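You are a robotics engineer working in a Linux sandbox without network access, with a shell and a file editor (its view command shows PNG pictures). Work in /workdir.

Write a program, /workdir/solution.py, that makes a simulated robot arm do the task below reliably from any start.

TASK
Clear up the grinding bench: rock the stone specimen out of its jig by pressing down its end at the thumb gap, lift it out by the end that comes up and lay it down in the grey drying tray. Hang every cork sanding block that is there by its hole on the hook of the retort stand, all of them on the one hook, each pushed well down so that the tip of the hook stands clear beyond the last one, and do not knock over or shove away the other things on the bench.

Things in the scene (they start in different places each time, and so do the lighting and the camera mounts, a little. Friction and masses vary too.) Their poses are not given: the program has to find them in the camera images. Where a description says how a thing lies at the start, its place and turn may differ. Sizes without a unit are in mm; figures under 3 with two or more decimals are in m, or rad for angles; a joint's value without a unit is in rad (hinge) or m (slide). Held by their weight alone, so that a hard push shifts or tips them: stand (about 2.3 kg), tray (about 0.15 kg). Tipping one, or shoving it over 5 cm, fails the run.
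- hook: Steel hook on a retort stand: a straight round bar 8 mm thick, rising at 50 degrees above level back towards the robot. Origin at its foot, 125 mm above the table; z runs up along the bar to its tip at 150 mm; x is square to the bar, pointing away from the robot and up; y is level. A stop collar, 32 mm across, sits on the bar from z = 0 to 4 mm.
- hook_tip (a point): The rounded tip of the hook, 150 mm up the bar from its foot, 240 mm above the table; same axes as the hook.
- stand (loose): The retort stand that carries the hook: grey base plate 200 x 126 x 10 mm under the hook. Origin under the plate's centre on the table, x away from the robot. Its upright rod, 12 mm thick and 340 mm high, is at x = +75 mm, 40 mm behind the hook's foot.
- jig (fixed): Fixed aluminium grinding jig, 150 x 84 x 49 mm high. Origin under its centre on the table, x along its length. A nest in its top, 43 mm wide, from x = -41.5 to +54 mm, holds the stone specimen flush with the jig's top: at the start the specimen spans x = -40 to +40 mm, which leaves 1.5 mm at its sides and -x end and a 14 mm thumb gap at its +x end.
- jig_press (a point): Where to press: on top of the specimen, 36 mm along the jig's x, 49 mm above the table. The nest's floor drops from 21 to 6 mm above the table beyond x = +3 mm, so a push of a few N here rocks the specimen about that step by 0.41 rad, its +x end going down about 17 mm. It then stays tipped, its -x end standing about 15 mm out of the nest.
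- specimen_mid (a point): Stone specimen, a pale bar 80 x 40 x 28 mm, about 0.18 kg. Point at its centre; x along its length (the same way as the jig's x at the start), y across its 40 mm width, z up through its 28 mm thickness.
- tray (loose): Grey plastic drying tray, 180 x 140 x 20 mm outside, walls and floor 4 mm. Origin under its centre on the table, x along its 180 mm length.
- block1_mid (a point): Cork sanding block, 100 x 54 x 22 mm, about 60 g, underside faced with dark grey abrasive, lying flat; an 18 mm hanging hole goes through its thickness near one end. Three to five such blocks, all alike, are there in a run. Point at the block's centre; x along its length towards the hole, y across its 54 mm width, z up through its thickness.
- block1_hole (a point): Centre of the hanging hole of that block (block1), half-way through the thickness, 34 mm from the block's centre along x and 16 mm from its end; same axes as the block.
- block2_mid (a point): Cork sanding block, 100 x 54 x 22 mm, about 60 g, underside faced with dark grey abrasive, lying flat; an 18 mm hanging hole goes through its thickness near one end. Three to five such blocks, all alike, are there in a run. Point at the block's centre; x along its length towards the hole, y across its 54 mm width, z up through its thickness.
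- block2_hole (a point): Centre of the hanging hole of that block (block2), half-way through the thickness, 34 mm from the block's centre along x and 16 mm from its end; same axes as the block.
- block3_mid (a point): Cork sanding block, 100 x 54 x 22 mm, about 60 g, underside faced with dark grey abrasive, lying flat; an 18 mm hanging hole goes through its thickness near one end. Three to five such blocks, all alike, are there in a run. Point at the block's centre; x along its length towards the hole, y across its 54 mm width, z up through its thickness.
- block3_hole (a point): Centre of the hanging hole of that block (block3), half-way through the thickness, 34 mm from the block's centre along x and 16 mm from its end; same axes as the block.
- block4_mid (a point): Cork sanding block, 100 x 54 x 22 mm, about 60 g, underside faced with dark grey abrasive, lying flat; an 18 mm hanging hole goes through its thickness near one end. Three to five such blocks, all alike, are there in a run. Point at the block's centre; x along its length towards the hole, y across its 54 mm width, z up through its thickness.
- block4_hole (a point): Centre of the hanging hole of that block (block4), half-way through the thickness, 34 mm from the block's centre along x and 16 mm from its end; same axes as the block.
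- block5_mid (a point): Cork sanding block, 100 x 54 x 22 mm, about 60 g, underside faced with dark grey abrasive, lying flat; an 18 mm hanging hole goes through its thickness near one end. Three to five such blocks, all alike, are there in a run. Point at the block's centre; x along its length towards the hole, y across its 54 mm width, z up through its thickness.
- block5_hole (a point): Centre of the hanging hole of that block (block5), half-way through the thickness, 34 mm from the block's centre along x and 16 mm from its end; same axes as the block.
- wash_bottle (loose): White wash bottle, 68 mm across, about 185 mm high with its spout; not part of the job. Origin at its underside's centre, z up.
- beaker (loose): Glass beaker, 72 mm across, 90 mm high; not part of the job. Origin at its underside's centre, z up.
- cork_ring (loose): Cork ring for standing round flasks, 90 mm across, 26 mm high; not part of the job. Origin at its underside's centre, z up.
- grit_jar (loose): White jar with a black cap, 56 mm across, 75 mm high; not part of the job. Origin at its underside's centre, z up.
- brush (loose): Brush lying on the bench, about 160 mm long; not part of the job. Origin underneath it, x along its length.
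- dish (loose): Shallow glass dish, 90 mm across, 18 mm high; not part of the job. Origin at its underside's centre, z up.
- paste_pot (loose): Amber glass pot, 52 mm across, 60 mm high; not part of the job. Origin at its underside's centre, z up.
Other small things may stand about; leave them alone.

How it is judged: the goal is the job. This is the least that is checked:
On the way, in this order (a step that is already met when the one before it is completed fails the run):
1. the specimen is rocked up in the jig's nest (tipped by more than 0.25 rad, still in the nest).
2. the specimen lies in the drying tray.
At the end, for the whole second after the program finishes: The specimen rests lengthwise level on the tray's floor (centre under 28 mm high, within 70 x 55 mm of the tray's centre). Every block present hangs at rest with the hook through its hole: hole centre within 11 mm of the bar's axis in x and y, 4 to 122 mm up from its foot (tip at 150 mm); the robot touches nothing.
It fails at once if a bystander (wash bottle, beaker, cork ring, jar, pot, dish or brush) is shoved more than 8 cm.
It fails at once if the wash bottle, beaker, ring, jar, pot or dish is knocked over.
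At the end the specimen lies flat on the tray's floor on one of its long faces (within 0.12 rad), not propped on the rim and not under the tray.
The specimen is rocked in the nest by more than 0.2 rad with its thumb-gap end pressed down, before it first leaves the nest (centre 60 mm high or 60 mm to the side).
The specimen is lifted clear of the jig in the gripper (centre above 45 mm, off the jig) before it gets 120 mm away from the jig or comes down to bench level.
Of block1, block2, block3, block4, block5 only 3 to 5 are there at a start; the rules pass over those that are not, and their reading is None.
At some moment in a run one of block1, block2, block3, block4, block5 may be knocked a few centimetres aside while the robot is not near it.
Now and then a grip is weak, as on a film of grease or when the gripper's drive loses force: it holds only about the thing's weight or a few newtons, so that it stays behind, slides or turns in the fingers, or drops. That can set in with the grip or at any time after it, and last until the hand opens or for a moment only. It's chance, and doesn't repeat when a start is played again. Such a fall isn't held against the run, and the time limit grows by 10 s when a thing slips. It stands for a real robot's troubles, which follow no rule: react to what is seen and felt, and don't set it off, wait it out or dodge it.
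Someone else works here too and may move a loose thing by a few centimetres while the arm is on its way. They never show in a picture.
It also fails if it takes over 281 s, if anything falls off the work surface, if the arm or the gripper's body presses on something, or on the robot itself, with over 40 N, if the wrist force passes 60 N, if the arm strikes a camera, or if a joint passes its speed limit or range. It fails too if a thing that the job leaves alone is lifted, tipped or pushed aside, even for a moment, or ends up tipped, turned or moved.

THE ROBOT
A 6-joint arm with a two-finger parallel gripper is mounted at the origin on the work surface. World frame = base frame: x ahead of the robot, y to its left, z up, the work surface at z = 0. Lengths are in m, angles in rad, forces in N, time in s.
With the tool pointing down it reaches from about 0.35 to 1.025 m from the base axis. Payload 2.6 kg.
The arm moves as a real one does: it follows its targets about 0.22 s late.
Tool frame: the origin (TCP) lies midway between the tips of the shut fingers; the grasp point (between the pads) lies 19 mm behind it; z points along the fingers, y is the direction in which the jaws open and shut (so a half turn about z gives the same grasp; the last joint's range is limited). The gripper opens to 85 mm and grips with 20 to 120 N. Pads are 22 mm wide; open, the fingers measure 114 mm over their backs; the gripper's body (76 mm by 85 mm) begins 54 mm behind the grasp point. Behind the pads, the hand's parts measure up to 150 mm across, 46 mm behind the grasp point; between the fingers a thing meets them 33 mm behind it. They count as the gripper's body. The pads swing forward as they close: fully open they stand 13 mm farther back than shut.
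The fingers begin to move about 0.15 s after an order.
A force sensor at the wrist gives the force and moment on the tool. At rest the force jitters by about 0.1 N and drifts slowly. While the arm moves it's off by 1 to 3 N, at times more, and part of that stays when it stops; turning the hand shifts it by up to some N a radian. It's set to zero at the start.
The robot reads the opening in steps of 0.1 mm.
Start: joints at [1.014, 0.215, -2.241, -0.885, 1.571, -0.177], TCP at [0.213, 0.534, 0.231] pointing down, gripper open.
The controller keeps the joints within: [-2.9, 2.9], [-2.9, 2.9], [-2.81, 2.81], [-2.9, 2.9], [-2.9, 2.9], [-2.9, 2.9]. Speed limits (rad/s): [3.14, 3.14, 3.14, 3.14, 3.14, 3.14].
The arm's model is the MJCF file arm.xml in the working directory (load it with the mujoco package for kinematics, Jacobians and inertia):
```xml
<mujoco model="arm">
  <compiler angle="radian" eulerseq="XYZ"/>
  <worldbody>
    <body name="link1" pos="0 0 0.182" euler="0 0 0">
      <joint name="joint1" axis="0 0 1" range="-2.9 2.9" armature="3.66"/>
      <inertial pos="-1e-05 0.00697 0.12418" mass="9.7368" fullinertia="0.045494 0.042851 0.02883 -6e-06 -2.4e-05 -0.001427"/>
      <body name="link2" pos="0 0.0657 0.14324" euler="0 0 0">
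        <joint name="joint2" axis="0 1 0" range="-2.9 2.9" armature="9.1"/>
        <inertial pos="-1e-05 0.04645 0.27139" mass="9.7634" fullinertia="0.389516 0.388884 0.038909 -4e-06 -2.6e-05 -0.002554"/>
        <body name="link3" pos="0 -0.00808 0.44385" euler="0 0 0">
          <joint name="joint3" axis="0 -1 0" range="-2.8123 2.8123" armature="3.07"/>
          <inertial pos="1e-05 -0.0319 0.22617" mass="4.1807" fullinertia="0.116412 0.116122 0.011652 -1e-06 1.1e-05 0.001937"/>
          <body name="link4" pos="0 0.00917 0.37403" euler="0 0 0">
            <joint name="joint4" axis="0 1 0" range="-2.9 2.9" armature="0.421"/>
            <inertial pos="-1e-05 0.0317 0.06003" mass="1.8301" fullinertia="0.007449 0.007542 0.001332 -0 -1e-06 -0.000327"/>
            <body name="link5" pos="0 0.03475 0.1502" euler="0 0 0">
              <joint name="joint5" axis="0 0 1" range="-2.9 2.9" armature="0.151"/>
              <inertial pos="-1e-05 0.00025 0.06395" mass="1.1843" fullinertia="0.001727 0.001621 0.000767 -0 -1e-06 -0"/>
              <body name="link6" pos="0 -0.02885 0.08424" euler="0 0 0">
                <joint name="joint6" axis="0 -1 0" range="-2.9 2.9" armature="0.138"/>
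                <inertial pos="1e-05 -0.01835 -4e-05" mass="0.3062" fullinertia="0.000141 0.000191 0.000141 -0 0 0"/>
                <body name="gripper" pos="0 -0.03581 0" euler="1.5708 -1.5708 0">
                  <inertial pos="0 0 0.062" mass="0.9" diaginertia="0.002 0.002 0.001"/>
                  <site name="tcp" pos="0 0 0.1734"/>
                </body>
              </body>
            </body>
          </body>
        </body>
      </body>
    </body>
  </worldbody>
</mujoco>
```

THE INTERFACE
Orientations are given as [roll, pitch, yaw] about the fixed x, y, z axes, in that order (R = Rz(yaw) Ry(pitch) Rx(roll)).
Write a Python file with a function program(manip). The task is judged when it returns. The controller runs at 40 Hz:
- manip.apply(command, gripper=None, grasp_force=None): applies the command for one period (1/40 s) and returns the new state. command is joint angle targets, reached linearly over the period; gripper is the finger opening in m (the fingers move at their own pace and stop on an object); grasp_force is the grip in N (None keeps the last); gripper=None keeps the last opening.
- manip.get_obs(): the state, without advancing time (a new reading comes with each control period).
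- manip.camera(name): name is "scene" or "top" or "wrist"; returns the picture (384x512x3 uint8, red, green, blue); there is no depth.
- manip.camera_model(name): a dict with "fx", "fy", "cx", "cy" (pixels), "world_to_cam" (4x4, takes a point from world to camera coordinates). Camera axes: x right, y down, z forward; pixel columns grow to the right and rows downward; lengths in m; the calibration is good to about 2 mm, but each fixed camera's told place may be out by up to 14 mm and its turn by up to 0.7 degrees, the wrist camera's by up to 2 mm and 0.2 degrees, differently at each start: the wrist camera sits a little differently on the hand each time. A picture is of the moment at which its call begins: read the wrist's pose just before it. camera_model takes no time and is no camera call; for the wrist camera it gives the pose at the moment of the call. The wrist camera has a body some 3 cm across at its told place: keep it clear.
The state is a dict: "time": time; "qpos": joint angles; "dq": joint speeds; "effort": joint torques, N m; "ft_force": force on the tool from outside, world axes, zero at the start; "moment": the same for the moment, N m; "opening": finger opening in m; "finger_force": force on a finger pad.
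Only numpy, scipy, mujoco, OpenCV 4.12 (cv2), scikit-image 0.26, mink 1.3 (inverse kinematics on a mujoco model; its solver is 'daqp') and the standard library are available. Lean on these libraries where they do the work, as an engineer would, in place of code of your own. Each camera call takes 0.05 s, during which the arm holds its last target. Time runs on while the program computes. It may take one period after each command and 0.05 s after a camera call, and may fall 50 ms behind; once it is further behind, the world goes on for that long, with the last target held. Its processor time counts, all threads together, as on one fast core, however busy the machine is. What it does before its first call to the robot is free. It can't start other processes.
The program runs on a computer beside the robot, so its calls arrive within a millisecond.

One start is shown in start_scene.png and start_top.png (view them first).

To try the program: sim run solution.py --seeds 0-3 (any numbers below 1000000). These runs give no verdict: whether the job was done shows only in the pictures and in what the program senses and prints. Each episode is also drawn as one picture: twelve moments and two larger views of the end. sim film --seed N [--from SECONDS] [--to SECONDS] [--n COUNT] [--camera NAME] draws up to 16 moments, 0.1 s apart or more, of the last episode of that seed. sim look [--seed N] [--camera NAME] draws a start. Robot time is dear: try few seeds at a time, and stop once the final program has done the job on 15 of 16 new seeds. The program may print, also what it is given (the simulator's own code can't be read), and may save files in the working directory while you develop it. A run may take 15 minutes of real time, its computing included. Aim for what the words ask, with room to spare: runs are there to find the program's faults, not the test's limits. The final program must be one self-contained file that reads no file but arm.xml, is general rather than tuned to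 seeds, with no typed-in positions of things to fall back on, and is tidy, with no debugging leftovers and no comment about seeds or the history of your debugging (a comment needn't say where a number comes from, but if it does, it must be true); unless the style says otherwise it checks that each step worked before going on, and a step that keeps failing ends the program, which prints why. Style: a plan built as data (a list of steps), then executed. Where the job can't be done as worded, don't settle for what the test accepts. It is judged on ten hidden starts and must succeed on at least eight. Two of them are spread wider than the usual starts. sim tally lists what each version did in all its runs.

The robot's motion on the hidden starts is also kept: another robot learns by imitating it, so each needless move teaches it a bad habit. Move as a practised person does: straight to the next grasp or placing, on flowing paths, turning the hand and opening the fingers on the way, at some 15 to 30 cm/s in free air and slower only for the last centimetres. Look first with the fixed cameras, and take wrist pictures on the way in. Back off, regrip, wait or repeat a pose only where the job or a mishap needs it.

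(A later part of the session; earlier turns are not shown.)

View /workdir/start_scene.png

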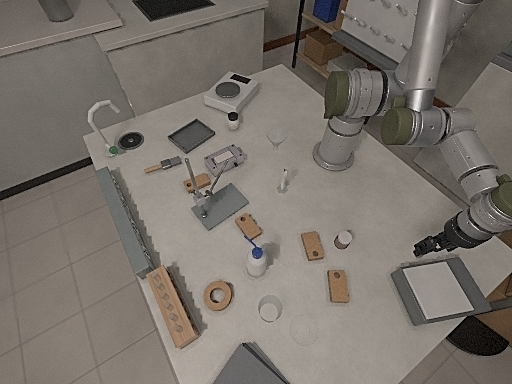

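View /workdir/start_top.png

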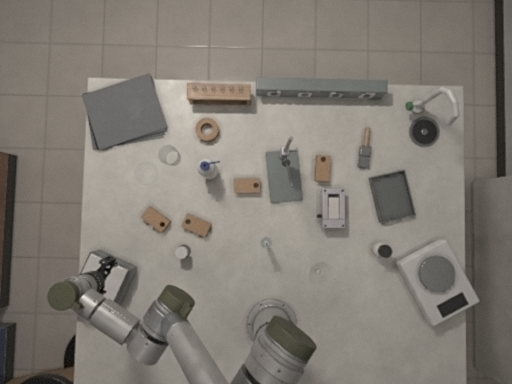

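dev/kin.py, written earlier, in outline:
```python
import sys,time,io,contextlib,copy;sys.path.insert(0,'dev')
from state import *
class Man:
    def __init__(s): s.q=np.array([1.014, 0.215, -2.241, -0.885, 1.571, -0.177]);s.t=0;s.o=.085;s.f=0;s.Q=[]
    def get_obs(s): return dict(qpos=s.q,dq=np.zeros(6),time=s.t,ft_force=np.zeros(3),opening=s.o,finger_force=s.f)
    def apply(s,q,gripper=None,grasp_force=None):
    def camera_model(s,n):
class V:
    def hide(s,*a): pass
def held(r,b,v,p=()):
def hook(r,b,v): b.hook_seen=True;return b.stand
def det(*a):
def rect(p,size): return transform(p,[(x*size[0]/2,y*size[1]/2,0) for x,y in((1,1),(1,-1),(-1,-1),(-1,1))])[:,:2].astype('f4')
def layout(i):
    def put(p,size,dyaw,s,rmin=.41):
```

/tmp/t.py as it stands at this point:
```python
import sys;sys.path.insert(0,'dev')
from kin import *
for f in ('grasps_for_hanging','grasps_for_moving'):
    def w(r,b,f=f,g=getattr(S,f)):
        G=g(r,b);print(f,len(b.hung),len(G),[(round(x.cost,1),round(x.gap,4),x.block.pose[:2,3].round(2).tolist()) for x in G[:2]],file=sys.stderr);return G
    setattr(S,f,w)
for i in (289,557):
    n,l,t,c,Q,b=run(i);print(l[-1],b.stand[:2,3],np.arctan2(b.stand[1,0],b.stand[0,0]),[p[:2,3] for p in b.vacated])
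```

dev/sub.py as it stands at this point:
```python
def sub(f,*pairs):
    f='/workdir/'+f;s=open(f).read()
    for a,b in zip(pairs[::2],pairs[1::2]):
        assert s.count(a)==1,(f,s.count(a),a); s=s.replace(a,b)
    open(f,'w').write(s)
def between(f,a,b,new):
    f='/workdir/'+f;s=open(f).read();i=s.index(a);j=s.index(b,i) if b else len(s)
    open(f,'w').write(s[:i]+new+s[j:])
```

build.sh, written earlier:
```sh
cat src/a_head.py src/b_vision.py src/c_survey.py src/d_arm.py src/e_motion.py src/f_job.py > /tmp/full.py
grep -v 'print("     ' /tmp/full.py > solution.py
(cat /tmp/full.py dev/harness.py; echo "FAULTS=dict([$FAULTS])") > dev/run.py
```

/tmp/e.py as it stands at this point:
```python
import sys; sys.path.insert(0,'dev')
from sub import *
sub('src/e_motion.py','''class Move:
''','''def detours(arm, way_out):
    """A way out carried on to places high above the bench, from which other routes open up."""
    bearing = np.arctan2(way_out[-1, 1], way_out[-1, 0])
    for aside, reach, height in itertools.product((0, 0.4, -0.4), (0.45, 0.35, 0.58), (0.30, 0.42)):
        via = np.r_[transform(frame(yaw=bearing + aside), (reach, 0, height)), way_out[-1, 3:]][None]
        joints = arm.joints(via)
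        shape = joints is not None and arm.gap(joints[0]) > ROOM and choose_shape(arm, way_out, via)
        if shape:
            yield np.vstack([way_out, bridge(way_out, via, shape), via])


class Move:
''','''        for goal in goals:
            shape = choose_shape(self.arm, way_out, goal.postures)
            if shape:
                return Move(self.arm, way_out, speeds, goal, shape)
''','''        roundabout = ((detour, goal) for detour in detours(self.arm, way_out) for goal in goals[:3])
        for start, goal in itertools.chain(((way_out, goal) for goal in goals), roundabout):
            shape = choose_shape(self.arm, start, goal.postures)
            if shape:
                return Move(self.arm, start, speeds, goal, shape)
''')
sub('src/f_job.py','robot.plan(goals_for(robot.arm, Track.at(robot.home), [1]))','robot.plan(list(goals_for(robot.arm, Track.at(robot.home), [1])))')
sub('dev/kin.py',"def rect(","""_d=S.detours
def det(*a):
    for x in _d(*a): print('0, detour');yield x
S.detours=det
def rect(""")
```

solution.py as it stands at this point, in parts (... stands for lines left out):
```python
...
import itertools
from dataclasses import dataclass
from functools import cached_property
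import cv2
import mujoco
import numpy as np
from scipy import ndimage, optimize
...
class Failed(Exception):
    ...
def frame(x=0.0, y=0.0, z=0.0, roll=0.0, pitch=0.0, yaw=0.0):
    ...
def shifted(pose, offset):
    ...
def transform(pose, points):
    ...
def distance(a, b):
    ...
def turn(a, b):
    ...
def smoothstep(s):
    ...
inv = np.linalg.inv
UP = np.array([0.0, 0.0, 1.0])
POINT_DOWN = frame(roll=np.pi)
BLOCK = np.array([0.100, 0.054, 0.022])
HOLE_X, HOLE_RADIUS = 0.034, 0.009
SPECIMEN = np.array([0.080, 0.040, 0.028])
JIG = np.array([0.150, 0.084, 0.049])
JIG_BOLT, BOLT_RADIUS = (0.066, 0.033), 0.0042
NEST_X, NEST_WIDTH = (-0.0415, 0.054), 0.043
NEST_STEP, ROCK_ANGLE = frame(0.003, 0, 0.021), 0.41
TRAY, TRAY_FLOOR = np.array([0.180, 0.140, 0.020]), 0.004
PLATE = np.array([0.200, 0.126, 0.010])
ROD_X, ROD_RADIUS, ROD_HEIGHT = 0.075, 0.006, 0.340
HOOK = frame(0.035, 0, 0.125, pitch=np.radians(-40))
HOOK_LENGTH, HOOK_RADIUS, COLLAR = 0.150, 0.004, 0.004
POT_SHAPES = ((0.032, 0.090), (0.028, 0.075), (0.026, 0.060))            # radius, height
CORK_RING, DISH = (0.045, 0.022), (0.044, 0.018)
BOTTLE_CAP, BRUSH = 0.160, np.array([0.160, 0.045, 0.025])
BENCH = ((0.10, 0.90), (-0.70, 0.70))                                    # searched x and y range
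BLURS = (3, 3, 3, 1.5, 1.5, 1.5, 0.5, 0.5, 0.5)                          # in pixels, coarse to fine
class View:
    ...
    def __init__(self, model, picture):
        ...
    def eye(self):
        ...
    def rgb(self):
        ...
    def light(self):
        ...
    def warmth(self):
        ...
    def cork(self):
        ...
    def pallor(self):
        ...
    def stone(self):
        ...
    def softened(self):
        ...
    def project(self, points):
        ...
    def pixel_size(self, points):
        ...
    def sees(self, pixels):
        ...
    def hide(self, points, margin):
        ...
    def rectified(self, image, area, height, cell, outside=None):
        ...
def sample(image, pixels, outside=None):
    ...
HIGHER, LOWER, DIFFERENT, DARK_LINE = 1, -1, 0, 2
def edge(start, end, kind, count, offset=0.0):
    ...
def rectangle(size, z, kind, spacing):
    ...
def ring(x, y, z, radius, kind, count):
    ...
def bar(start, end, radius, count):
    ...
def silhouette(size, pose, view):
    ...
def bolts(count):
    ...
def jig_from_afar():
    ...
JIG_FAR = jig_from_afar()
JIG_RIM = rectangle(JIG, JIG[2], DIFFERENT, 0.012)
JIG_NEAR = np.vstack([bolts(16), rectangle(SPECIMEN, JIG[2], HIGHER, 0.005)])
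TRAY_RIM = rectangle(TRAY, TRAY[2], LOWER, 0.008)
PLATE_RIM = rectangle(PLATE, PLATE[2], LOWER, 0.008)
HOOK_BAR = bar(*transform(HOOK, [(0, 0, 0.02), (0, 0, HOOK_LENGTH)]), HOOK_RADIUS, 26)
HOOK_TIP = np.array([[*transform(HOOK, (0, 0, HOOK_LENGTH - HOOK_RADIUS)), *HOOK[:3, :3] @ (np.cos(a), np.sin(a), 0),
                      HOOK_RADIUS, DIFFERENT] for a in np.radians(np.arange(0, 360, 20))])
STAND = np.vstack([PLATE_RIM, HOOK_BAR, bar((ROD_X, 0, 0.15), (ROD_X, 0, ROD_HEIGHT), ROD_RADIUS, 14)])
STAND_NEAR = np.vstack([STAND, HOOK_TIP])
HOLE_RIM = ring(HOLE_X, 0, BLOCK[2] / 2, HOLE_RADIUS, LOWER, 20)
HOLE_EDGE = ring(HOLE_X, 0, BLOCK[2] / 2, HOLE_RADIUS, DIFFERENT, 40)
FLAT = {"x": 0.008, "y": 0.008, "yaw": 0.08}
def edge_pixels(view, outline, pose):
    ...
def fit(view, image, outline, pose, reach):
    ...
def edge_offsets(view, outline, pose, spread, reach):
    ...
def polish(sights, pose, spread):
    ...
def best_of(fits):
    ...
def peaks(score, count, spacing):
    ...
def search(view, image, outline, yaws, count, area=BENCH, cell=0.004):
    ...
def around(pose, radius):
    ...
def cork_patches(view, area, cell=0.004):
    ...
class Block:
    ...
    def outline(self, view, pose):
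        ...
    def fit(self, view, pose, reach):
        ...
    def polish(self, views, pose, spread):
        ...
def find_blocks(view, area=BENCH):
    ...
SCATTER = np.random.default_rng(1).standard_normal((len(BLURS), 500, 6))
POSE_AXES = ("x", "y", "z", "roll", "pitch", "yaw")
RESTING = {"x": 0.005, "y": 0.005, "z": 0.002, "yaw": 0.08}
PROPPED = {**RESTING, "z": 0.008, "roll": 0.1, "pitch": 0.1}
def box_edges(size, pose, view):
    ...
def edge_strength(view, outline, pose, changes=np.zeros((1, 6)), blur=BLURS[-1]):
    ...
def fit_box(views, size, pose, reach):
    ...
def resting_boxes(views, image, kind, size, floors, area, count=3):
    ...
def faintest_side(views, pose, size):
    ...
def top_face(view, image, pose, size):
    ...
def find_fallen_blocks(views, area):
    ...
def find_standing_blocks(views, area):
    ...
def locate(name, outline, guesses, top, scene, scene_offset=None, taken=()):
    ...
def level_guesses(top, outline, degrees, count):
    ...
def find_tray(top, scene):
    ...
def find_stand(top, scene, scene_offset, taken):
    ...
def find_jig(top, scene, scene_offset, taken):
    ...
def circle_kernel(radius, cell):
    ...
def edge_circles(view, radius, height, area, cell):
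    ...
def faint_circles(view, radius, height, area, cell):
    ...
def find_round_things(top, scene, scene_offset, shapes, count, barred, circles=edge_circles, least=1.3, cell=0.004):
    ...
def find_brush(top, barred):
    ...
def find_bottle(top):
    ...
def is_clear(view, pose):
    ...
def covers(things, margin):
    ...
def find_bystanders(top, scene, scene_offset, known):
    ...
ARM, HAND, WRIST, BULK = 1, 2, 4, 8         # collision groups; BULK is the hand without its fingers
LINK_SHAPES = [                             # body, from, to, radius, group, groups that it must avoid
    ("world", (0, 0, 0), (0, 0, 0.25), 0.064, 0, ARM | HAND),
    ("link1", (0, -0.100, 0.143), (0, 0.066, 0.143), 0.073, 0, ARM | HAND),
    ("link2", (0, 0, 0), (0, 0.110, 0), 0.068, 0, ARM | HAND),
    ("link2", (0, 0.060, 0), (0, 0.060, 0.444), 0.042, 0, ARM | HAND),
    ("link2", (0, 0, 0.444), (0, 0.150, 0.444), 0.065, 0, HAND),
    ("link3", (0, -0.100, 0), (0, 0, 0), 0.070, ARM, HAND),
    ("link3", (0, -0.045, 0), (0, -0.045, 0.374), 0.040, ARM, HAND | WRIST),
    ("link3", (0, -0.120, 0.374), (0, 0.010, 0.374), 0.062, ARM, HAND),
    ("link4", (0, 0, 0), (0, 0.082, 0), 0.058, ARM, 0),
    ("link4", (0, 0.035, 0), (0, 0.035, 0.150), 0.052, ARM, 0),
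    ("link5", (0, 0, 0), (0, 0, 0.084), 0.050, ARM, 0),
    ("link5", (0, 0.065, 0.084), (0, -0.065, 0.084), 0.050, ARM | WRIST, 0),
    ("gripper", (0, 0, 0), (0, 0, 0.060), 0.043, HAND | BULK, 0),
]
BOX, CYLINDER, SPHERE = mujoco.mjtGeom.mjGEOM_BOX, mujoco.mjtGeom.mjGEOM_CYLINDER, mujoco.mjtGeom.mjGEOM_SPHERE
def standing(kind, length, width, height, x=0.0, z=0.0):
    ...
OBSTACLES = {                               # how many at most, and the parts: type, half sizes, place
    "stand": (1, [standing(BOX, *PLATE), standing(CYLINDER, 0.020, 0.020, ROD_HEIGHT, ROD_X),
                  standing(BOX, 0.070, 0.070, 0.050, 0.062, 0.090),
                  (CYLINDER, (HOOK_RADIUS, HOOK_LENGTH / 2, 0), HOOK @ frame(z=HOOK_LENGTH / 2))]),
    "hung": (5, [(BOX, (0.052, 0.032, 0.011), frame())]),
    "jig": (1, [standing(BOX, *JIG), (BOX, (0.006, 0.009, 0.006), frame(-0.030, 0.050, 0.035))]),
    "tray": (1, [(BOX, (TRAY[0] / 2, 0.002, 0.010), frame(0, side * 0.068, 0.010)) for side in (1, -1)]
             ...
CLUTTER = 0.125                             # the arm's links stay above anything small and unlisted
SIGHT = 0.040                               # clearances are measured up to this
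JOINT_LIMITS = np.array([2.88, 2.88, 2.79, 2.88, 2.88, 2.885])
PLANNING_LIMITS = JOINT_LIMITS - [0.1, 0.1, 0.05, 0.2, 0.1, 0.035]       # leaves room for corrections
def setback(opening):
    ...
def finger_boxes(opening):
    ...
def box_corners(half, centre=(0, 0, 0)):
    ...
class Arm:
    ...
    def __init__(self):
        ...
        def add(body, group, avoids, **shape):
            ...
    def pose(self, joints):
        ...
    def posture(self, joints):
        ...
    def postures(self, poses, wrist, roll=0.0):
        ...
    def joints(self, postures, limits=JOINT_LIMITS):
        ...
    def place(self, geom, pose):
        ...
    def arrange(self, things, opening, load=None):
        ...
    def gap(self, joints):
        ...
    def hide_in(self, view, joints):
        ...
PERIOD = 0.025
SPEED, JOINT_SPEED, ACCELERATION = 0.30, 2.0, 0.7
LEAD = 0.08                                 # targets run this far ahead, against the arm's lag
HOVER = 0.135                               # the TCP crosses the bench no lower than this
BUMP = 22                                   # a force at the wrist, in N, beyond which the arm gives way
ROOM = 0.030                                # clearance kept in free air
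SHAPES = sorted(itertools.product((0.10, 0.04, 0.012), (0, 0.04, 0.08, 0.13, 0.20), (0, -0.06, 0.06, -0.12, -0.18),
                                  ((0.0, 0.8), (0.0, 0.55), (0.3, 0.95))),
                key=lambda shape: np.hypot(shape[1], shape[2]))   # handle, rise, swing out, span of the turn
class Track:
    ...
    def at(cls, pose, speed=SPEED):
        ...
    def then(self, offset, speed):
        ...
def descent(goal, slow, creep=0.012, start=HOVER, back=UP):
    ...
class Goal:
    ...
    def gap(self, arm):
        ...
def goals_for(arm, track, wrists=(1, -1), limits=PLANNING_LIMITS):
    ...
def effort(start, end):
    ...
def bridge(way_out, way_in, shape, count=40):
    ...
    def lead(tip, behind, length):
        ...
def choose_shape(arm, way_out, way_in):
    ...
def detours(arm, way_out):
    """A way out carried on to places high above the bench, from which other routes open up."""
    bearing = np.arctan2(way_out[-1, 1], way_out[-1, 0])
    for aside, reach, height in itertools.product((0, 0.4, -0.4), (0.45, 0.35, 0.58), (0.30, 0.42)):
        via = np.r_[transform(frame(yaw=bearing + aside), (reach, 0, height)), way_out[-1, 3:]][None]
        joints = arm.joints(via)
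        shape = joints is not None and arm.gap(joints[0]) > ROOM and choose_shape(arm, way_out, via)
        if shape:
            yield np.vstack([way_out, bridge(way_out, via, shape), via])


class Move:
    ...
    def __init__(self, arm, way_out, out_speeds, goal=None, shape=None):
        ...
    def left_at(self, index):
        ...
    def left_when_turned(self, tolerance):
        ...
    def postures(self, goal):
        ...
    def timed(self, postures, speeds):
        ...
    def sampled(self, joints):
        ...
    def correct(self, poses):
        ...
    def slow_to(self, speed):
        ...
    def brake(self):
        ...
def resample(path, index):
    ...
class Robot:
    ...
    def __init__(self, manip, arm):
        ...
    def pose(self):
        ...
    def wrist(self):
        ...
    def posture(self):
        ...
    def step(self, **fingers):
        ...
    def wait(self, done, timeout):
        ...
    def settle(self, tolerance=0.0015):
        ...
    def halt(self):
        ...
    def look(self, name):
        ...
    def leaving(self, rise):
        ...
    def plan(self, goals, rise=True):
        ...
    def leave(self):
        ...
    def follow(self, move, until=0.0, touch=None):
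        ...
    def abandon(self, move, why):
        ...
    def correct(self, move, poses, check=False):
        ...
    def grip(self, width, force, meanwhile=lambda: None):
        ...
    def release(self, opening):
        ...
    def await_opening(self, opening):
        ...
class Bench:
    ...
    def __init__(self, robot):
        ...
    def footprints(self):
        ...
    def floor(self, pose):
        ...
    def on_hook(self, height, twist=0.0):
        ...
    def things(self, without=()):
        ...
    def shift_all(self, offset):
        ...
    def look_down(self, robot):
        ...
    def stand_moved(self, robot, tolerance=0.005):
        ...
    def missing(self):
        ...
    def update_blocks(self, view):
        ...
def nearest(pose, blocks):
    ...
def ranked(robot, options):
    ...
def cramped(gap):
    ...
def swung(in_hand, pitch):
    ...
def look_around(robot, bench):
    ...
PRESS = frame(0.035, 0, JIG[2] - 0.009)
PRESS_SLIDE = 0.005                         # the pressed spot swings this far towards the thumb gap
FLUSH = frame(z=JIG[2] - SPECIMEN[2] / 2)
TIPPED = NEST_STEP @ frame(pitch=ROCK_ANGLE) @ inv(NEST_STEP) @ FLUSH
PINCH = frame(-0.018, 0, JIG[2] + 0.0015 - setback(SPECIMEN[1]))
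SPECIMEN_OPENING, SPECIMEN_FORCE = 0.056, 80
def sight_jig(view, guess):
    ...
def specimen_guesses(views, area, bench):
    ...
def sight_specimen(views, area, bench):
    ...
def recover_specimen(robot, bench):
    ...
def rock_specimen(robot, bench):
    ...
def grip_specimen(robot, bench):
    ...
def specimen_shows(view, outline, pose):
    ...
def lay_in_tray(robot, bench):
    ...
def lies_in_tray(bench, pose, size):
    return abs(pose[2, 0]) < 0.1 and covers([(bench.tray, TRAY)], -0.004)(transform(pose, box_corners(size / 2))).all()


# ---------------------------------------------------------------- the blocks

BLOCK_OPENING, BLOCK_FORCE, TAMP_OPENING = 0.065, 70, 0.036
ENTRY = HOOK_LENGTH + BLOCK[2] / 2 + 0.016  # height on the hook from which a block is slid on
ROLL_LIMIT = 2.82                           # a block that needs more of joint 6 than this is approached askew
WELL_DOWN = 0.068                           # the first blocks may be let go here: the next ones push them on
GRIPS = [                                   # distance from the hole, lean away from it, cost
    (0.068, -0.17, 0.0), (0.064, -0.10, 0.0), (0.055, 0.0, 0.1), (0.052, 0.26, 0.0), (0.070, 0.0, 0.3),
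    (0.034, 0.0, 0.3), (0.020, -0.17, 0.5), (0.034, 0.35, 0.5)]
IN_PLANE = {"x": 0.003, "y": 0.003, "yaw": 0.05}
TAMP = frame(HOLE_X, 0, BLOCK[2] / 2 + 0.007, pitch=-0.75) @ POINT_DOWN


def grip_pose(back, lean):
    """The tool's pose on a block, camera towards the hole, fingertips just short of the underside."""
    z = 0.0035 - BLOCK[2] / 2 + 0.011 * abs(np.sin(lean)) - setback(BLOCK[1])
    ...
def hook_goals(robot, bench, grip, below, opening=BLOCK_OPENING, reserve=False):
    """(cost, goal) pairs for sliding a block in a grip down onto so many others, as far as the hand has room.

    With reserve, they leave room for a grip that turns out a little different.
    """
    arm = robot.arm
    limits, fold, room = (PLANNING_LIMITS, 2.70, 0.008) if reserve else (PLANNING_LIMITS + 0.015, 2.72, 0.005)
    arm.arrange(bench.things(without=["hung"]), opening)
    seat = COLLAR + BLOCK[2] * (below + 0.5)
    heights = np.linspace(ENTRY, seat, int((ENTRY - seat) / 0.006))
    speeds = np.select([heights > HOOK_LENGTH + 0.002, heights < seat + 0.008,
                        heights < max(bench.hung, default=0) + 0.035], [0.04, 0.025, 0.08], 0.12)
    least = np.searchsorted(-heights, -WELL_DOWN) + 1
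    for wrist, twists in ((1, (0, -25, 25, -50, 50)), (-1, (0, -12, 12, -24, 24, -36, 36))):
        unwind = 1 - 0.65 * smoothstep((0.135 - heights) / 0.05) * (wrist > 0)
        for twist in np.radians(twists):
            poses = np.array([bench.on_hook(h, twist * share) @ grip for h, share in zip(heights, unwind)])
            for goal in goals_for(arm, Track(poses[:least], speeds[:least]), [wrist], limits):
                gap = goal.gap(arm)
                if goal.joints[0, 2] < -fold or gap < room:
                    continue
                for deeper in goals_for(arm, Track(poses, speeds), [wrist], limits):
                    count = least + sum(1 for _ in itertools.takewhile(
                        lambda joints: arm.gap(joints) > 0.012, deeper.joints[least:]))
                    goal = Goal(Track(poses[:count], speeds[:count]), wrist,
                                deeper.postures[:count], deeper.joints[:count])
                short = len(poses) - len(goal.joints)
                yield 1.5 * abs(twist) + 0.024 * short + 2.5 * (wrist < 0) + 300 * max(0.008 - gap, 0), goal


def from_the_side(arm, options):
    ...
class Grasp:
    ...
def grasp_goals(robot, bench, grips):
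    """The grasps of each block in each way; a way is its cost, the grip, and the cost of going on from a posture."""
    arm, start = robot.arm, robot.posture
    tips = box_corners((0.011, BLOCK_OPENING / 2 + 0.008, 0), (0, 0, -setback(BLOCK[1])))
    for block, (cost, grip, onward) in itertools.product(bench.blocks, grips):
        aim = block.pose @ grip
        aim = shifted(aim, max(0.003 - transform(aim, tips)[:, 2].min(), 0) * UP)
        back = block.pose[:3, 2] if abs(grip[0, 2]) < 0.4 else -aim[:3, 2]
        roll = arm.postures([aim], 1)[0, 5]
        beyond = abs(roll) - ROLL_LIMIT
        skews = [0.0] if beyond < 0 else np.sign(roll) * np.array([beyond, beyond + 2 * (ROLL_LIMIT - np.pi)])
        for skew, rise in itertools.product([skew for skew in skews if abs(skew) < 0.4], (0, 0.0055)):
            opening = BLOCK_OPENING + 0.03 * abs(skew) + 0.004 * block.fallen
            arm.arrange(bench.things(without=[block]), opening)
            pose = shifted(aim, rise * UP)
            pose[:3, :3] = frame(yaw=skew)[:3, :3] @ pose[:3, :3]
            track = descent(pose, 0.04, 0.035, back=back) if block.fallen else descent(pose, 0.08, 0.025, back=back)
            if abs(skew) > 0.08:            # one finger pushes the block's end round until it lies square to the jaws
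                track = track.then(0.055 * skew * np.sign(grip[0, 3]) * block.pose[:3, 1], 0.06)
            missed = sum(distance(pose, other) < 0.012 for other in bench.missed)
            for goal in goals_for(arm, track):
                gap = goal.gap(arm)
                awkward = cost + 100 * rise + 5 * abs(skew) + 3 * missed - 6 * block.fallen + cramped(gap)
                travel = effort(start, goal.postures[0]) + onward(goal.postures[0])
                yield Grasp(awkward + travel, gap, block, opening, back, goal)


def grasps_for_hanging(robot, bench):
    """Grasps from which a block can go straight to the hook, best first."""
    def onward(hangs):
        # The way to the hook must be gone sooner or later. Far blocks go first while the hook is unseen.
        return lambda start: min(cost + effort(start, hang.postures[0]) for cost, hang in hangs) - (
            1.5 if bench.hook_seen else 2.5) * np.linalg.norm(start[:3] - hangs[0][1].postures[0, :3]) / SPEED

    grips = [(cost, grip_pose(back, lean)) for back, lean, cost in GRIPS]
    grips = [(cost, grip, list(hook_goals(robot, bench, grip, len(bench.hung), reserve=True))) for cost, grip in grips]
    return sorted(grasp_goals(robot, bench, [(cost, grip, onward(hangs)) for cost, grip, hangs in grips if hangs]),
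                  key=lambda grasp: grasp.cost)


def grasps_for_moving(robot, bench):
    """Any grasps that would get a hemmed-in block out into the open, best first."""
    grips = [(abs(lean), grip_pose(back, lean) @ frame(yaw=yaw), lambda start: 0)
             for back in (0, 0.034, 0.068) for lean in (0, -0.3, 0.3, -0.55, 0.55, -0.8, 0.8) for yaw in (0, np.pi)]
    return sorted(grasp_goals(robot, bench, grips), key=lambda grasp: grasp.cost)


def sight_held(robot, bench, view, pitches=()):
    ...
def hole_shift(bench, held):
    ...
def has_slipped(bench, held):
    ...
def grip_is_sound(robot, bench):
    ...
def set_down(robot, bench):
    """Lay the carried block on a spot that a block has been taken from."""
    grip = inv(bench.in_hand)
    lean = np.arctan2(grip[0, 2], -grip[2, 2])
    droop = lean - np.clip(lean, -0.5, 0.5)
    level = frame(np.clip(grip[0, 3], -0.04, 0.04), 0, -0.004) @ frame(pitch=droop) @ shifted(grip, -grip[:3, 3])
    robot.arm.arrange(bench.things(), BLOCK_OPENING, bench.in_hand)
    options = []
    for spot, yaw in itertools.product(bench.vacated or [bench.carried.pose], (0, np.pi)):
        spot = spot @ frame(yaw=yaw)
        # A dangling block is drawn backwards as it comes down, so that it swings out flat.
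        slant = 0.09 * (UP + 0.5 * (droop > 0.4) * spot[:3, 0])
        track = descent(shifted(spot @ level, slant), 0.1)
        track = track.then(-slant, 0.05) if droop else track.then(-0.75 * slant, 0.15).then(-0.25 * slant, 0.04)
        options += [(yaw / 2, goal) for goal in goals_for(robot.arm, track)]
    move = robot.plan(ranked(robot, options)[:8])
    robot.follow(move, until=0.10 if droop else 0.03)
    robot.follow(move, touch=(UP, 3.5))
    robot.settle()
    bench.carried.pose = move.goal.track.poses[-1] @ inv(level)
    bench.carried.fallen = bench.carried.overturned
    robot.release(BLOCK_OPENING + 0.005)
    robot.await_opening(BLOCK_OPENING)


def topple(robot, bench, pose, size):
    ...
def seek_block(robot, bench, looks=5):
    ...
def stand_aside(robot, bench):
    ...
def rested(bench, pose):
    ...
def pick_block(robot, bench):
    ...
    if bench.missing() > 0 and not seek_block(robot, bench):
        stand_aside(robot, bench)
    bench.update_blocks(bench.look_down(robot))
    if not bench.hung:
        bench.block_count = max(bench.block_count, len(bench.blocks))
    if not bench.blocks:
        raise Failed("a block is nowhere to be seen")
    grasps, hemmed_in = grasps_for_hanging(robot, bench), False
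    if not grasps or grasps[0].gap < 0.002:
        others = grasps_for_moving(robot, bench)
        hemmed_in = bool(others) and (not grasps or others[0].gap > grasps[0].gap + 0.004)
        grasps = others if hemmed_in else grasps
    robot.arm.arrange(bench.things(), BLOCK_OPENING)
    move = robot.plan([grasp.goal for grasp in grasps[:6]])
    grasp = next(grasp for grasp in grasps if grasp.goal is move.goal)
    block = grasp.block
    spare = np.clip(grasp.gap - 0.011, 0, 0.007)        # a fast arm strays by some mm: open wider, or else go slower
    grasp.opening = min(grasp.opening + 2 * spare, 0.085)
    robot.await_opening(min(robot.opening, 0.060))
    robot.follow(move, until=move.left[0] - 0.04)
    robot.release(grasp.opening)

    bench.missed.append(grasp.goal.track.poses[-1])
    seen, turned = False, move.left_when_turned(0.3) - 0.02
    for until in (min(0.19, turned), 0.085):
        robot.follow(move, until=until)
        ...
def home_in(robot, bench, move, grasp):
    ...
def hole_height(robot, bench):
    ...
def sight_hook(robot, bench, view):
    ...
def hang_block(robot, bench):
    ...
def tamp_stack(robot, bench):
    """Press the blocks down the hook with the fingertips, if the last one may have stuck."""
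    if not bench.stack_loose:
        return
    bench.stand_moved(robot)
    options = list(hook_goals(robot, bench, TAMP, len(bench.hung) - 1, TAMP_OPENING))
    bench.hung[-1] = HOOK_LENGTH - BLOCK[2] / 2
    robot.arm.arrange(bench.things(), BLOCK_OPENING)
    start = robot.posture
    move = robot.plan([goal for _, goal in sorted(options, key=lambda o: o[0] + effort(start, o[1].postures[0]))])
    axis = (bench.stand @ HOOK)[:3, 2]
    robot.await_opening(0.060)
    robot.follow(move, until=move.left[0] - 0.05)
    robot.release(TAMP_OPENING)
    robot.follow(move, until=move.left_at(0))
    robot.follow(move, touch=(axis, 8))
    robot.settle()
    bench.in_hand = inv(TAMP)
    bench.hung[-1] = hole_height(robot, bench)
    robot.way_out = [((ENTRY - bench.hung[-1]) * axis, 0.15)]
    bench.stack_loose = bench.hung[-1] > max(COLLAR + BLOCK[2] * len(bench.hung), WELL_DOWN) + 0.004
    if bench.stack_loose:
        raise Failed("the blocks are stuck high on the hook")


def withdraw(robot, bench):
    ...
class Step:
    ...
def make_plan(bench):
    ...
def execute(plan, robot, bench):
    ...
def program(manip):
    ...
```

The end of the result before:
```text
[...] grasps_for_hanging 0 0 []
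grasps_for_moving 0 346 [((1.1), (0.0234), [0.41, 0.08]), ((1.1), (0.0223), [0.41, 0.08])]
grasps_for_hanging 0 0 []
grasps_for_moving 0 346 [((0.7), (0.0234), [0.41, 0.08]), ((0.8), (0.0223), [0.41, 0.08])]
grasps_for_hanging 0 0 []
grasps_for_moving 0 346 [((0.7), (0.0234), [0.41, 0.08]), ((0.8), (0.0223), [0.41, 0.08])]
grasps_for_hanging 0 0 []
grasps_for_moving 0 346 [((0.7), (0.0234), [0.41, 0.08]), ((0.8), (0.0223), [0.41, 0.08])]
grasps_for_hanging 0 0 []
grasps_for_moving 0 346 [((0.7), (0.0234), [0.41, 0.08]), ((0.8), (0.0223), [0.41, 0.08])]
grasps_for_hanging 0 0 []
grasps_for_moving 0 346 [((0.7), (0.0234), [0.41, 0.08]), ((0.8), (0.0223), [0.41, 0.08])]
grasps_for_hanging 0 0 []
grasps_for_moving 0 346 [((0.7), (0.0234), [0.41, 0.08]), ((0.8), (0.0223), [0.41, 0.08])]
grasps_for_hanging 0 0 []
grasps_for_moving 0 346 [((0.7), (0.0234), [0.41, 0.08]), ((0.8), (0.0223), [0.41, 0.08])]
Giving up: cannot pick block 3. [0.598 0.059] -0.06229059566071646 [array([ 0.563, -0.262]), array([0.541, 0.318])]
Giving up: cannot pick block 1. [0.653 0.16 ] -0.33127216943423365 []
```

```bash
cd /workdir && export OMP_NUM_THREADS=1 OPENBLAS_NUM_THREADS=1; cat > dev/hookmap.py <<'EOF'
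import sys;sys.path.insert(0,'dev')
from kin import *
b,_=layout(0);b.bystanders={};b.blocks=[];b.jig=frame(0,-2);b.tray=frame(0,2);r=Robot(Man(),ARMM)
Y=np.arange(-.8,.81,.1);print('     ',' '.join(f'{y:+.1f}' for y in Y))
for R in np.arange(.46,.81,.03):
    row=[]
    for y in Y:
        b.stand=frame(R,0,yaw=y)
        W=[{g.wrist for c,g in hook_goals(r,b,grip_pose(k,l),0,reserve=True)} for k,l,c in GRIPS]
        row.append(f" {sum(1 in w for w in W)}/{sum(-1 in w for w in W)}")
    print(f'{R:.2f} ',' '.join(row))
EOF
python dev/hookmap.py
```

```text
      -0.8 -0.7 -0.6 -0.5 -0.4 -0.3 -0.2 -0.1 -0.0 +0.1 +0.2 +0.3 +0.4 +0.5 +0.6 +0.7 +0.8
0.46   0/6  0/6  0/6  0/6  0/6  0/6  0/6  0/6  0/6  0/6  0/6  0/6  0/6  0/6  0/6  0/6  0/6
0.49   0/6  0/6  0/6  0/6  0/6  0/6  0/6  0/6  0/6  0/6  0/6  0/6  0/6  0/6  0/6  0/6  0/6
0.52   3/6  0/6  0/6  0/6  0/6  0/6  0/6  0/6  0/6  0/6  0/6  0/6  0/6  0/6  0/6  0/6  2/6
0.55   4/6  4/6  0/6  0/6  0/6  0/6  0/6  0/6  0/6  0/6  0/6  0/6  0/6  0/6  2/6  4/6  6/6
0.58   4/6  4/6  3/6  2/6  0/6  0/6  0/6  0/6  0/6  0/6  0/6  0/6  0/6  0/6  5/6  6/6  6/6
0.61   4/6  4/6  3/6  2/6  2/6  2/6  0/6  0/6  0/6  0/6  0/6  0/6  4/6  4/6  5/6  6/6  6/6
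0.64   4/6  4/6  3/6  2/6  2/6  2/6  2/6  2/6  2/6  2/6  2/6  3/6  4/6  4/6  4/6  6/6  6/6
0.67   4/6  4/6  3/6  2/6  2/6  2/6  2/6  2/6  2/6  2/6  2/6  3/6  4/6  4/6  4/6  6/6  6/4
0.70   4/5  4/6  3/6  2/6  2/6  2/6  2/6  2/6  2/6  2/6  2/6  3/6  4/6  4/6  4/6  5/5  6/4
0.73   4/4  4/5  3/6  2/6  2/6  2/6  2/6  2/6  2/6  2/6  2/6  3/6  4/6  4/6  4/5  5/4  6/2
0.76   4/2  4/3  3/4  2/5  2/6  2/6  2/6  2/6  2/6  2/6  2/6  2/6  4/5  4/4  4/4  4/3  6/2
0.79   4/2  4/2  3/2  2/3  2/4  2/4  2/5  2/5  2/5  2/5  2/4  2/4  3/4  4/3  4/2  4/2  6/2
```

```bash
cd /workdir && export OMP_NUM_THREADS=1 OPENBLAS_NUM_THREADS=1; cat > /tmp/t.py <<'EOF'
import sys;sys.path.insert(0,'dev')
from kin import *
b,_=layout(557);r=Robot(Man(),ARMM);print({k:[p[:2,3] for p in v] for k,v in b.bystanders.items()},b.stand[:2,3])
a=r.arm;a.arrange(b.things(),.065)
for w in (1,-1):
  for tw in (-.6,0,.6):
    P=[b.on_hook(h,tw)@grip_pose(.064,-.1) for h in (.17,.07)];j=a.joints(a.postures(P,w),np.full(6,9));print(w,tw,[why(a,x) for x in j])
for k,B in L.items(): print(k,[round(distance(p,B['stand']),2) for p in B['bystanders']['bottle']],end='; ')
EOF
python /tmp/t.py 2>&1 | sed 's/np.float64//g'
```

```text
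{'bottle': [array([0.62 , 0.308])], 'brush': [array([ 0.587, -0.207])], 'ring': [array([ 0.768, -0.576]), array([0.76 , 0.316]), array([0.6 , 0.46])], 'dish': [array([0.55, 0.55]), array([0.888, 0.65 ])], 'beaker': [array([0.596, 0.444])], 'jar': [array([ 0.312, -0.392]), array([0.324, 0.38 ]), array([ 0.76 , -0.568]), array([0.244, 0.66 ])]} [0.653 0.16 ]
1 -0.6 [((0.0355), ['bottle', 'finger5']), ((-0.0199), ['bottle', 'finger6'])]
1 0 [((0.0306), ['bottle', 'finger5']), ((-0.0109), ['bottle', 'finger7'])]
1 0.6 [(0.04, ['stand', 'finger1']), ((0.0127), ['stand', 'gripper:55'])]
-1 -0.6 [((0.0355), ['bottle', 'finger5']), ((-0.0199), ['bottle', 'finger6'])]
-1 0 [((0.0306), ['bottle', 'finger5']), ((-0.0109), ['bottle', 'finger7'])]
-1 0.6 [(0.04, ['stand', 'finger1']), ((0.0127), ['stand', 'gripper:55'])]
run_100 [(0.34)]; run_101 [(0.36)]; run_102 [(0.38)]; run_103 [(0.32)]; run_104 [(0.17)]; run_105 [(0.44)]; run_106 [(0.33)]; run_107 [(0.29)]; run_108 [(0.36)]; run_13f [(0.14)]; run_200 [(0.27)]; run_202 [(0.43)]; start_0 [(0.37)]; start_1 [(0.28)]; start_10 [(0.29)]; start_11 [(0.37)]; start_12 [(0.41)]; start_13 [(0.14)]; start_14 [(0.31)]; start_15 [(0.36)]; start_16 [(0.37)]; start_17 [(0.35)]; start_18 [(0.33)]; start_19 [(0.18)]; start_2 [(0.45)]; start_20 [(0.38)]; start_21 [(0.31)]; start_22 [(0.48)]; start_23 [(0.24)]; start_3 [(0.51)]; start_4 [(0.34)]; start_5 [(0.24)]; start_6 [(0.26)]; start_7 [(0.32)]; start_8 [(0.38)]; start_9 [(0.31)];
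```

```bash
cd /workdir && cat > /tmp/e.py <<'EOF'
import sys; sys.path.insert(0,'dev')
from sub import *
sub('src/f_job.py','''    for wrist, twists in ((1, (0, -25, 25, -50, 50)), (-1, (0, -12, 12, -24, 24, -36, 36))):
        unwind = 1 - 0.65 * smoothstep((0.135 - heights) / 0.05) * (wrist > 0)
''','''    for wrist, twists, undone in HANGS:
        unwind = 1 - undone * smoothstep((0.135 - heights) / 0.05)
''',
'IN_PLANE = {','''HANGS = [                                   # wrist branch, twists about the hook in degrees, share undone on the way
    (1, (0, -25, 25, -50, 50), 0.65), (1, (-36, 36), 0.0), (-1, (0, -12, 12, -24, 24, -36, 36), 0.0)]
IN_PLANE = {''',
'''                awkward = cost + 100 * rise + 5 * abs(skew) + 3 * missed - 6 * block.fallen + cramped(gap)
''','''                awkward = cost + 100 * rise + 5 * abs(skew) + 3 * missed - 6 * block.fallen + cramped(gap)
                if goal.wrist < 0:          # the forearm then reaches past the block, and needs room to get out
                    awkward += 300 * np.clip(0.035 - gap, 0, 0.02)
''',
'''    robot.arm.arrange(bench.things(), BLOCK_OPENING, bench.in_hand)
    options = []
    for spot, yaw in itertools.product(bench.vacated or [bench.carried.pose], (0, np.pi)):
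        spot = spot @ frame(yaw=yaw)
''','''    robot.arm.arrange(bench.things(), BLOCK_OPENING)
    spots = bench.vacated + [bench.carried.pose] * (not bench.vacated or not bench.carried.fallen)
    options = []
    for spot, yaw in itertools.product(spots, (0, np.pi)):
        spot = spot @ frame(yaw=yaw)
        regrips = goals_for(robot.arm, Track.at(spot @ grip_pose(*GRIPS[0][:2])), [1])
        cost = yaw / 2 + min((cramped(goal.gap(robot.arm)) for goal in regrips), default=5)
''',
'''        options += [(yaw / 2, goal) for goal in goals_for(robot.arm, track)]
    move = robot.plan(ranked(robot, options)[:8])
''','''        options += [(cost, goal) for goal in goals_for(robot.arm, track)]
    robot.arm.arrange(bench.things(), BLOCK_OPENING, bench.in_hand)
    move = robot.plan(ranked(robot, options)[:8])
''',
'"""Lay the carried block on a spot that a block has been taken from."""','"""Lay the carried block on a spot that a block has been taken from, with room for a better grip."""')
sub('src/e_motion.py','''    for aside, reach, height in itertools.product((0, 0.4, -0.4), (0.45, 0.35, 0.58), (0.30, 0.42)):
        via = np.r_[transform(frame(yaw=bearing + aside), (reach, 0, height)), way_out[-1, 3:]][None]
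''','''    wrists = (way_out[-1, 3:], (np.pi / 2, np.pi / 2, way_out[-1, 5]))
    for aside, reach, height, wrist in itertools.product((0, 0.4, -0.4), (0.45, 0.35, 0.58), (0.32, 0.18), wrists):
        via = np.r_[transform(frame(yaw=bearing + aside), (reach, 0, height)), wrist][None]
''','to places high above the bench','to places in free air')
EOF
python /tmp/e.py; sh dev/build.sh; export OMP_NUM_THREADS=1 OPENBLAS_NUM_THREADS=1; python dev/kin.py l 24 137 207 240 289 368 408 444 557 567; sed 's/awkward += 300/awkward += 0/' -i solution.py;  python dev/kin.py l 24 137 207 240 368 ; sh dev/build.sh
```

```text
207 j207 OK 62 3.7 ['detour'] [1.016 1.014 2.758 2.189 2.023 2.631]
408 j408 FAIL 63 5.6 ['detour'] [1.014 1.223 2.688 2.638 1.954 2.831]
444 j444 FAIL 61 11.1 [] [1.014 1.231 2.697 2.622 1.98  2.84 ]
failed 2 of 10 regrips 20 flips 53 mean time 53.41499999999803
24 start_2 OK 49 2.3 ['detour'] [1.014 1.195 2.755 2.614 1.918 2.802]
137 j137 OK 57 2.2 ['detour'] [1.014 1.298 2.731 2.705 2.267 2.699]
207 j207 OK 62 5.0 ['detour'] [1.016 1.014 2.758 2.189 2.023 2.631]
240 j240 OK 46 2.7 ['detour'] [1.014 1.254 2.688 2.689 1.944 2.768]
368 j368 OK 44 3.4 ['detour'] [1.029 1.223 2.706 2.602 1.879 2.853]
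failed 0 of 5 regrips 1 flips 24 mean time 51.61999999999814
```

```bash
cd /workdir && export OMP_NUM_THREADS=1 OPENBLAS_NUM_THREADS=1; cat > dev/kg.py <<'EOF'
import sys;sys.path.insert(0,'dev')
from kin import *
for f in ('grasps_for_hanging','grasps_for_moving'):
    def w(r,b,f=f,g=getattr(S,f)):
        G=g(r,b);print(f,len(b.hung),len(G),[(round(x.cost,1),round(x.gap,4),x.goal.wrist,x.block.pose[:2,3].round(2).tolist(),round(np.arctan2(x.block.pose[1,0],x.block.pose[0,0]),1)) for x in G[:3]],file=sys.stderr);return G
    setattr(S,f,w)
for i in map(int,sys.argv[1:]):
    n,l,t,c,Q,b=run(i);print(l[-1],b.stand[:2,3],np.arctan2(b.stand[1,0],b.stand[0,0]),[p[:2,3] for p in b.vacated],file=sys.stderr)
EOF
python dev/kg.py 408 444 2>&1 | sed 's/np.float64//g'
```

```text
grasps_for_hanging 0 36 [((5.5), (0.0161), 1, [0.52, 0.3], (3.0)), ((5.5), (0.015), 1, [0.52, 0.3], (3.0)), ((5.6), (0.0149), 1, [0.52, 0.3], (3.0))]
grasps_for_hanging 1 24 [((12.2), (0.0064), 1, [0.73, -0.21], (-2.2)), ((13.3), (0.0022), 1, [0.73, -0.21], (-2.2)), ((34.6), (-0.0011), 1, [0.73, -0.21], (-2.2))]
grasps_for_hanging 2 12 [((45.7), (-0.0231), -1, [0.41, 0.06], (1.4)), ((46.3), (-0.0231), -1, [0.41, 0.06], (1.4)), ((47.1), (-0.0256), -1, [0.41, 0.06], (1.4))]
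grasps_for_moving 2 104 [((1.8), (0.0342), -1, [0.41, 0.06], (1.4)), ((2.3), (0.0346), -1, [0.41, 0.06], (1.4)), ((2.8), 0.04, 1, [0.41, 0.06], (1.4))]
grasps_for_hanging 2 12 [((45.1), (-0.0231), -1, [0.41, 0.06], (1.4)), ((45.7), (-0.0231), -1, [0.41, 0.06], (1.4)), ((46.5), (-0.0256), -1, [0.41, 0.06], (1.4))]
grasps_for_moving 2 104 [((1.0), (0.0342), -1, [0.41, 0.06], (1.4)), ((1.4), (0.0346), -1, [0.41, 0.06], (1.4)), ((2.5), (0.0342), -1, [0.41, 0.06], (1.4))]
grasps_for_hanging 2 12 [((45.1), (-0.0231), -1, [0.41, 0.06], (1.4)), ((45.7), (-0.0231), -1, [0.41, 0.06], (1.4)), ((46.5), (-0.0256), -1, [0.41, 0.06], (1.4))]
grasps_for_moving 2 104 [((1.0), (0.0342), -1, [0.41, 0.06], (1.4)), ((1.4), (0.0346), -1, [0.41, 0.06], (1.4)), ((2.5), (0.0342), -1, [0.41, 0.06], (1.4))]
grasps_for_hanging 2 12 [((45.1), (-0.0231), -1, [0.41, 0.06], (1.4)), ((45.7), (-0.0231), -1, [0.41, 0.06], (1.4)), ((46.5), (-0.0256), -1, [0.41, 0.06], (1.4))]
grasps_for_moving 2 104 [((1.0), (0.0342), -1, [0.41, 0.06], (1.4)), ((1.4), (0.0346), -1, [0.41, 0.06], (1.4)), ((2.5), (0.0342), -1, [0.41, 0.06], (1.4))]
grasps_for_hanging 2 12 [((45.1), (-0.0231), -1, [0.41, 0.06], (1.4)), ((45.7), (-0.0231), -1, [0.41, 0.06], (1.4)), ((46.5), (-0.0256), -1, [0.41, 0.06], (1.4))]
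grasps_for_moving 2 104 [((1.0), (0.0342), -1, [0.41, 0.06], (1.4)), ((1.4), (0.0346), -1, [0.41, 0.06], (1.4)), ((2.5), (0.0342), -1, [0.41, 0.06], (1.4))]
grasps_for_hanging 2 12 [((45.1), (-0.0231), -1, [0.41, 0.06], (1.4)), ((45.7), (-0.0231), -1, [0.41, 0.06], (1.4)), ((46.5), (-0.0256), -1, [0.41, 0.06], (1.4))]
grasps_for_moving 2 104 [((1.0), (0.0342), -1, [0.41, 0.06], (1.4)), ((1.4), (0.0346), -1, [0.41, 0.06], (1.4)), ((2.5), (0.0342), -1, [0.41, 0.06], (1.4))]
grasps_for_hanging 2 12 [((45.1), (-0.0231), -1, [0.41, 0.06], (1.4)), ((45.7), (-0.0231), -1, [0.41, 0.06], (1.4)), ((46.5), (-0.0256), -1, [0.41, 0.06], (1.4))]
grasps_for_moving 2 104 [((1.0), (0.0342), -1, [0.41, 0.06], (1.4)), ((1.4), (0.0346), -1, [0.41, 0.06], (1.4)), ((2.5), (0.0342), -1, [0.41, 0.06], (1.4))]
grasps_for_hanging 2 12 [((45.1), (-0.0231), -1, [0.41, 0.06], (1.4)), ((45.7), (-0.0231), -1, [0.41, 0.06], (1.4)), ((46.5), (-0.0256), -1, [0.41, 0.06], (1.4))]
grasps_for_moving 2 104 [((1.0), (0.0342), -1, [0.41, 0.06], (1.4)), ((1.4), (0.0346), -1, [0.41, 0.06], (1.4)), ((2.5), (0.0342), -1, [0.41, 0.06], (1.4))]
Giving up: cannot pick block 3. [ 0.597 -0.084] -0.3700193943886877 [array([0.521, 0.298]), array([ 0.726, -0.21 ])]
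grasps_for_hanging 0 38 [((5.7), (0.0348), -1, [0.48, 0.34], (0.1)), ((6.1), (0.0359), -1, [0.48, 0.34], (0.1)), ((6.2), (0.0348), -1, [0.48, 0.34], (0.1))]
grasps_for_hanging 1 22 [((8.1), 0.04, 1, [0.47, 0.13], (0.3)), ((8.1), 0.04, 1, [0.47, 0.13], (0.3)), ((8.2), 0.04, 1, [0.47, 0.13], (0.3))]
grasps_for_hanging 2 12 [((40.3), (-0.018), 1, [0.73, -0.18], (-2.0)), ((41.0), (-0.0185), 1, [0.73, -0.18], (-2.0)), ((43.8), (-0.0269), 1, [0.73, -0.18], (-2.0))]
grasps_for_moving 2 84 [((3.3), (0.0142), 1, [0.73, -0.18], (-2.0)), ((3.8), (0.0142), 1, [0.73, -0.18], (-2.0)), ((3.9), (0.0137), 1, [0.73, -0.18], (-2.0))]
grasps_for_hanging 2 12 [((37.9), (-0.018), 1, [0.73, -0.18], (-2.0)), ((38.6), (-0.0185), 1, [0.73, -0.18], (-2.0)), ((41.5), (-0.0269), 1, [0.73, -0.18], (-2.0))]
grasps_for_moving 2 84 [((0.7), (0.0142), 1, [0.73, -0.18], (-2.0)), ((1.3), (0.0142), 1, [0.73, -0.18], (-2.0)), ((1.4), (0.0137), 1, [0.73, -0.18], (-2.0))]
grasps_for_hanging 2 12 [((37.9), (-0.018), 1, [0.73, -0.18], (-2.0)), ((38.6), (-0.0185), 1, [0.73, -0.18], (-2.0)), ((41.5), (-0.0269), 1, [0.73, -0.18], (-2.0))]
grasps_for_moving 2 84 [((0.7), (0.0142), 1, [0.73, -0.18], (-2.0)), ((1.3), (0.0142), 1, [0.73, -0.18], (-2.0)), ((1.4), (0.0137), 1, [0.73, -0.18], (-2.0))]
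grasps_for_hanging 2 12 [((37.9), (-0.018), 1, [0.73, -0.18], (-2.0)), ((38.6), (-0.0185), 1, [0.73, -0.18], (-2.0)), ((41.5), (-0.0269), 1, [0.73, -0.18], (-2.0))]
grasps_for_moving 2 84 [((0.7), (0.0142), 1, [0.73, -0.18], (-2.0)), ((1.3), (0.0142), 1, [0.73, -0.18], (-2.0)), ((1.4), (0.0137), 1, [0.73, -0.18], (-2.0))]
grasps_for_hanging 2 12 [((37.9), (-0.018), 1, [0.73, -0.18], (-2.0)), ((38.6), (-0.0185), 1, [0.73, -0.18], (-2.0)), ((41.5), (-0.0269), 1, [0.73, -0.18], (-2.0))]
grasps_for_moving 2 84 [((0.7), (0.0142), 1, [0.73, -0.18], (-2.0)), ((1.3), (0.0142), 1, [0.73, -0.18], (-2.0)), ((1.4), (0.0137), 1, [0.73, -0.18], (-2.0))]
grasps_for_hanging 2 12 [((37.9), (-0.018), 1, [0.73, -0.18], (-2.0)), ((38.6), (-0.0185), 1, [0.73, -0.18], (-2.0)), ((41.5), (-0.0269), 1, [0.73, -0.18], (-2.0))]
grasps_for_moving 2 84 [((0.7), (0.0142), 1, [0.73, -0.18], (-2.0)), ((1.3), (0.0142), 1, [0.73, -0.18], (-2.0)), ((1.4), (0.0137), 1, [0.73, -0.18], (-2.0))]
grasps_for_hanging 2 12 [((37.9), (-0.018), 1, [0.73, -0.18], (-2.0)), ((38.6), (-0.0185), 1, [0.73, -0.18], (-2.0)), ((41.5), (-0.0269), 1, [0.73, -0.18], (-2.0))]
grasps_for_moving 2 84 [((0.7), (0.0142), 1, [0.73, -0.18], (-2.0)), ((1.3), (0.0142), 1, [0.73, -0.18], (-2.0)), ((1.4), (0.0137), 1, [0.73, -0.18], (-2.0))]
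grasps_for_hanging 2 12 [((37.9), (-0.018), 1, [0.73, -0.18], (-2.0)), ((38.6), (-0.0185), 1, [0.73, -0.18], (-2.0)), ((41.5), (-0.0269), 1, [0.73, -0.18], (-2.0))]
grasps_for_moving 2 84 [((0.7), (0.0142), 1, [0.73, -0.18], (-2.0)), ((1.3), (0.0142), 1, [0.73, -0.18], (-2.0)), ((1.4), (0.0137), 1, [0.73, -0.18], (-2.0))]
Giving up: cannot pick block 3. [ 0.594 -0.071] -0.1229691164561692 [array([0.485, 0.339]), array([0.473, 0.133])]
```

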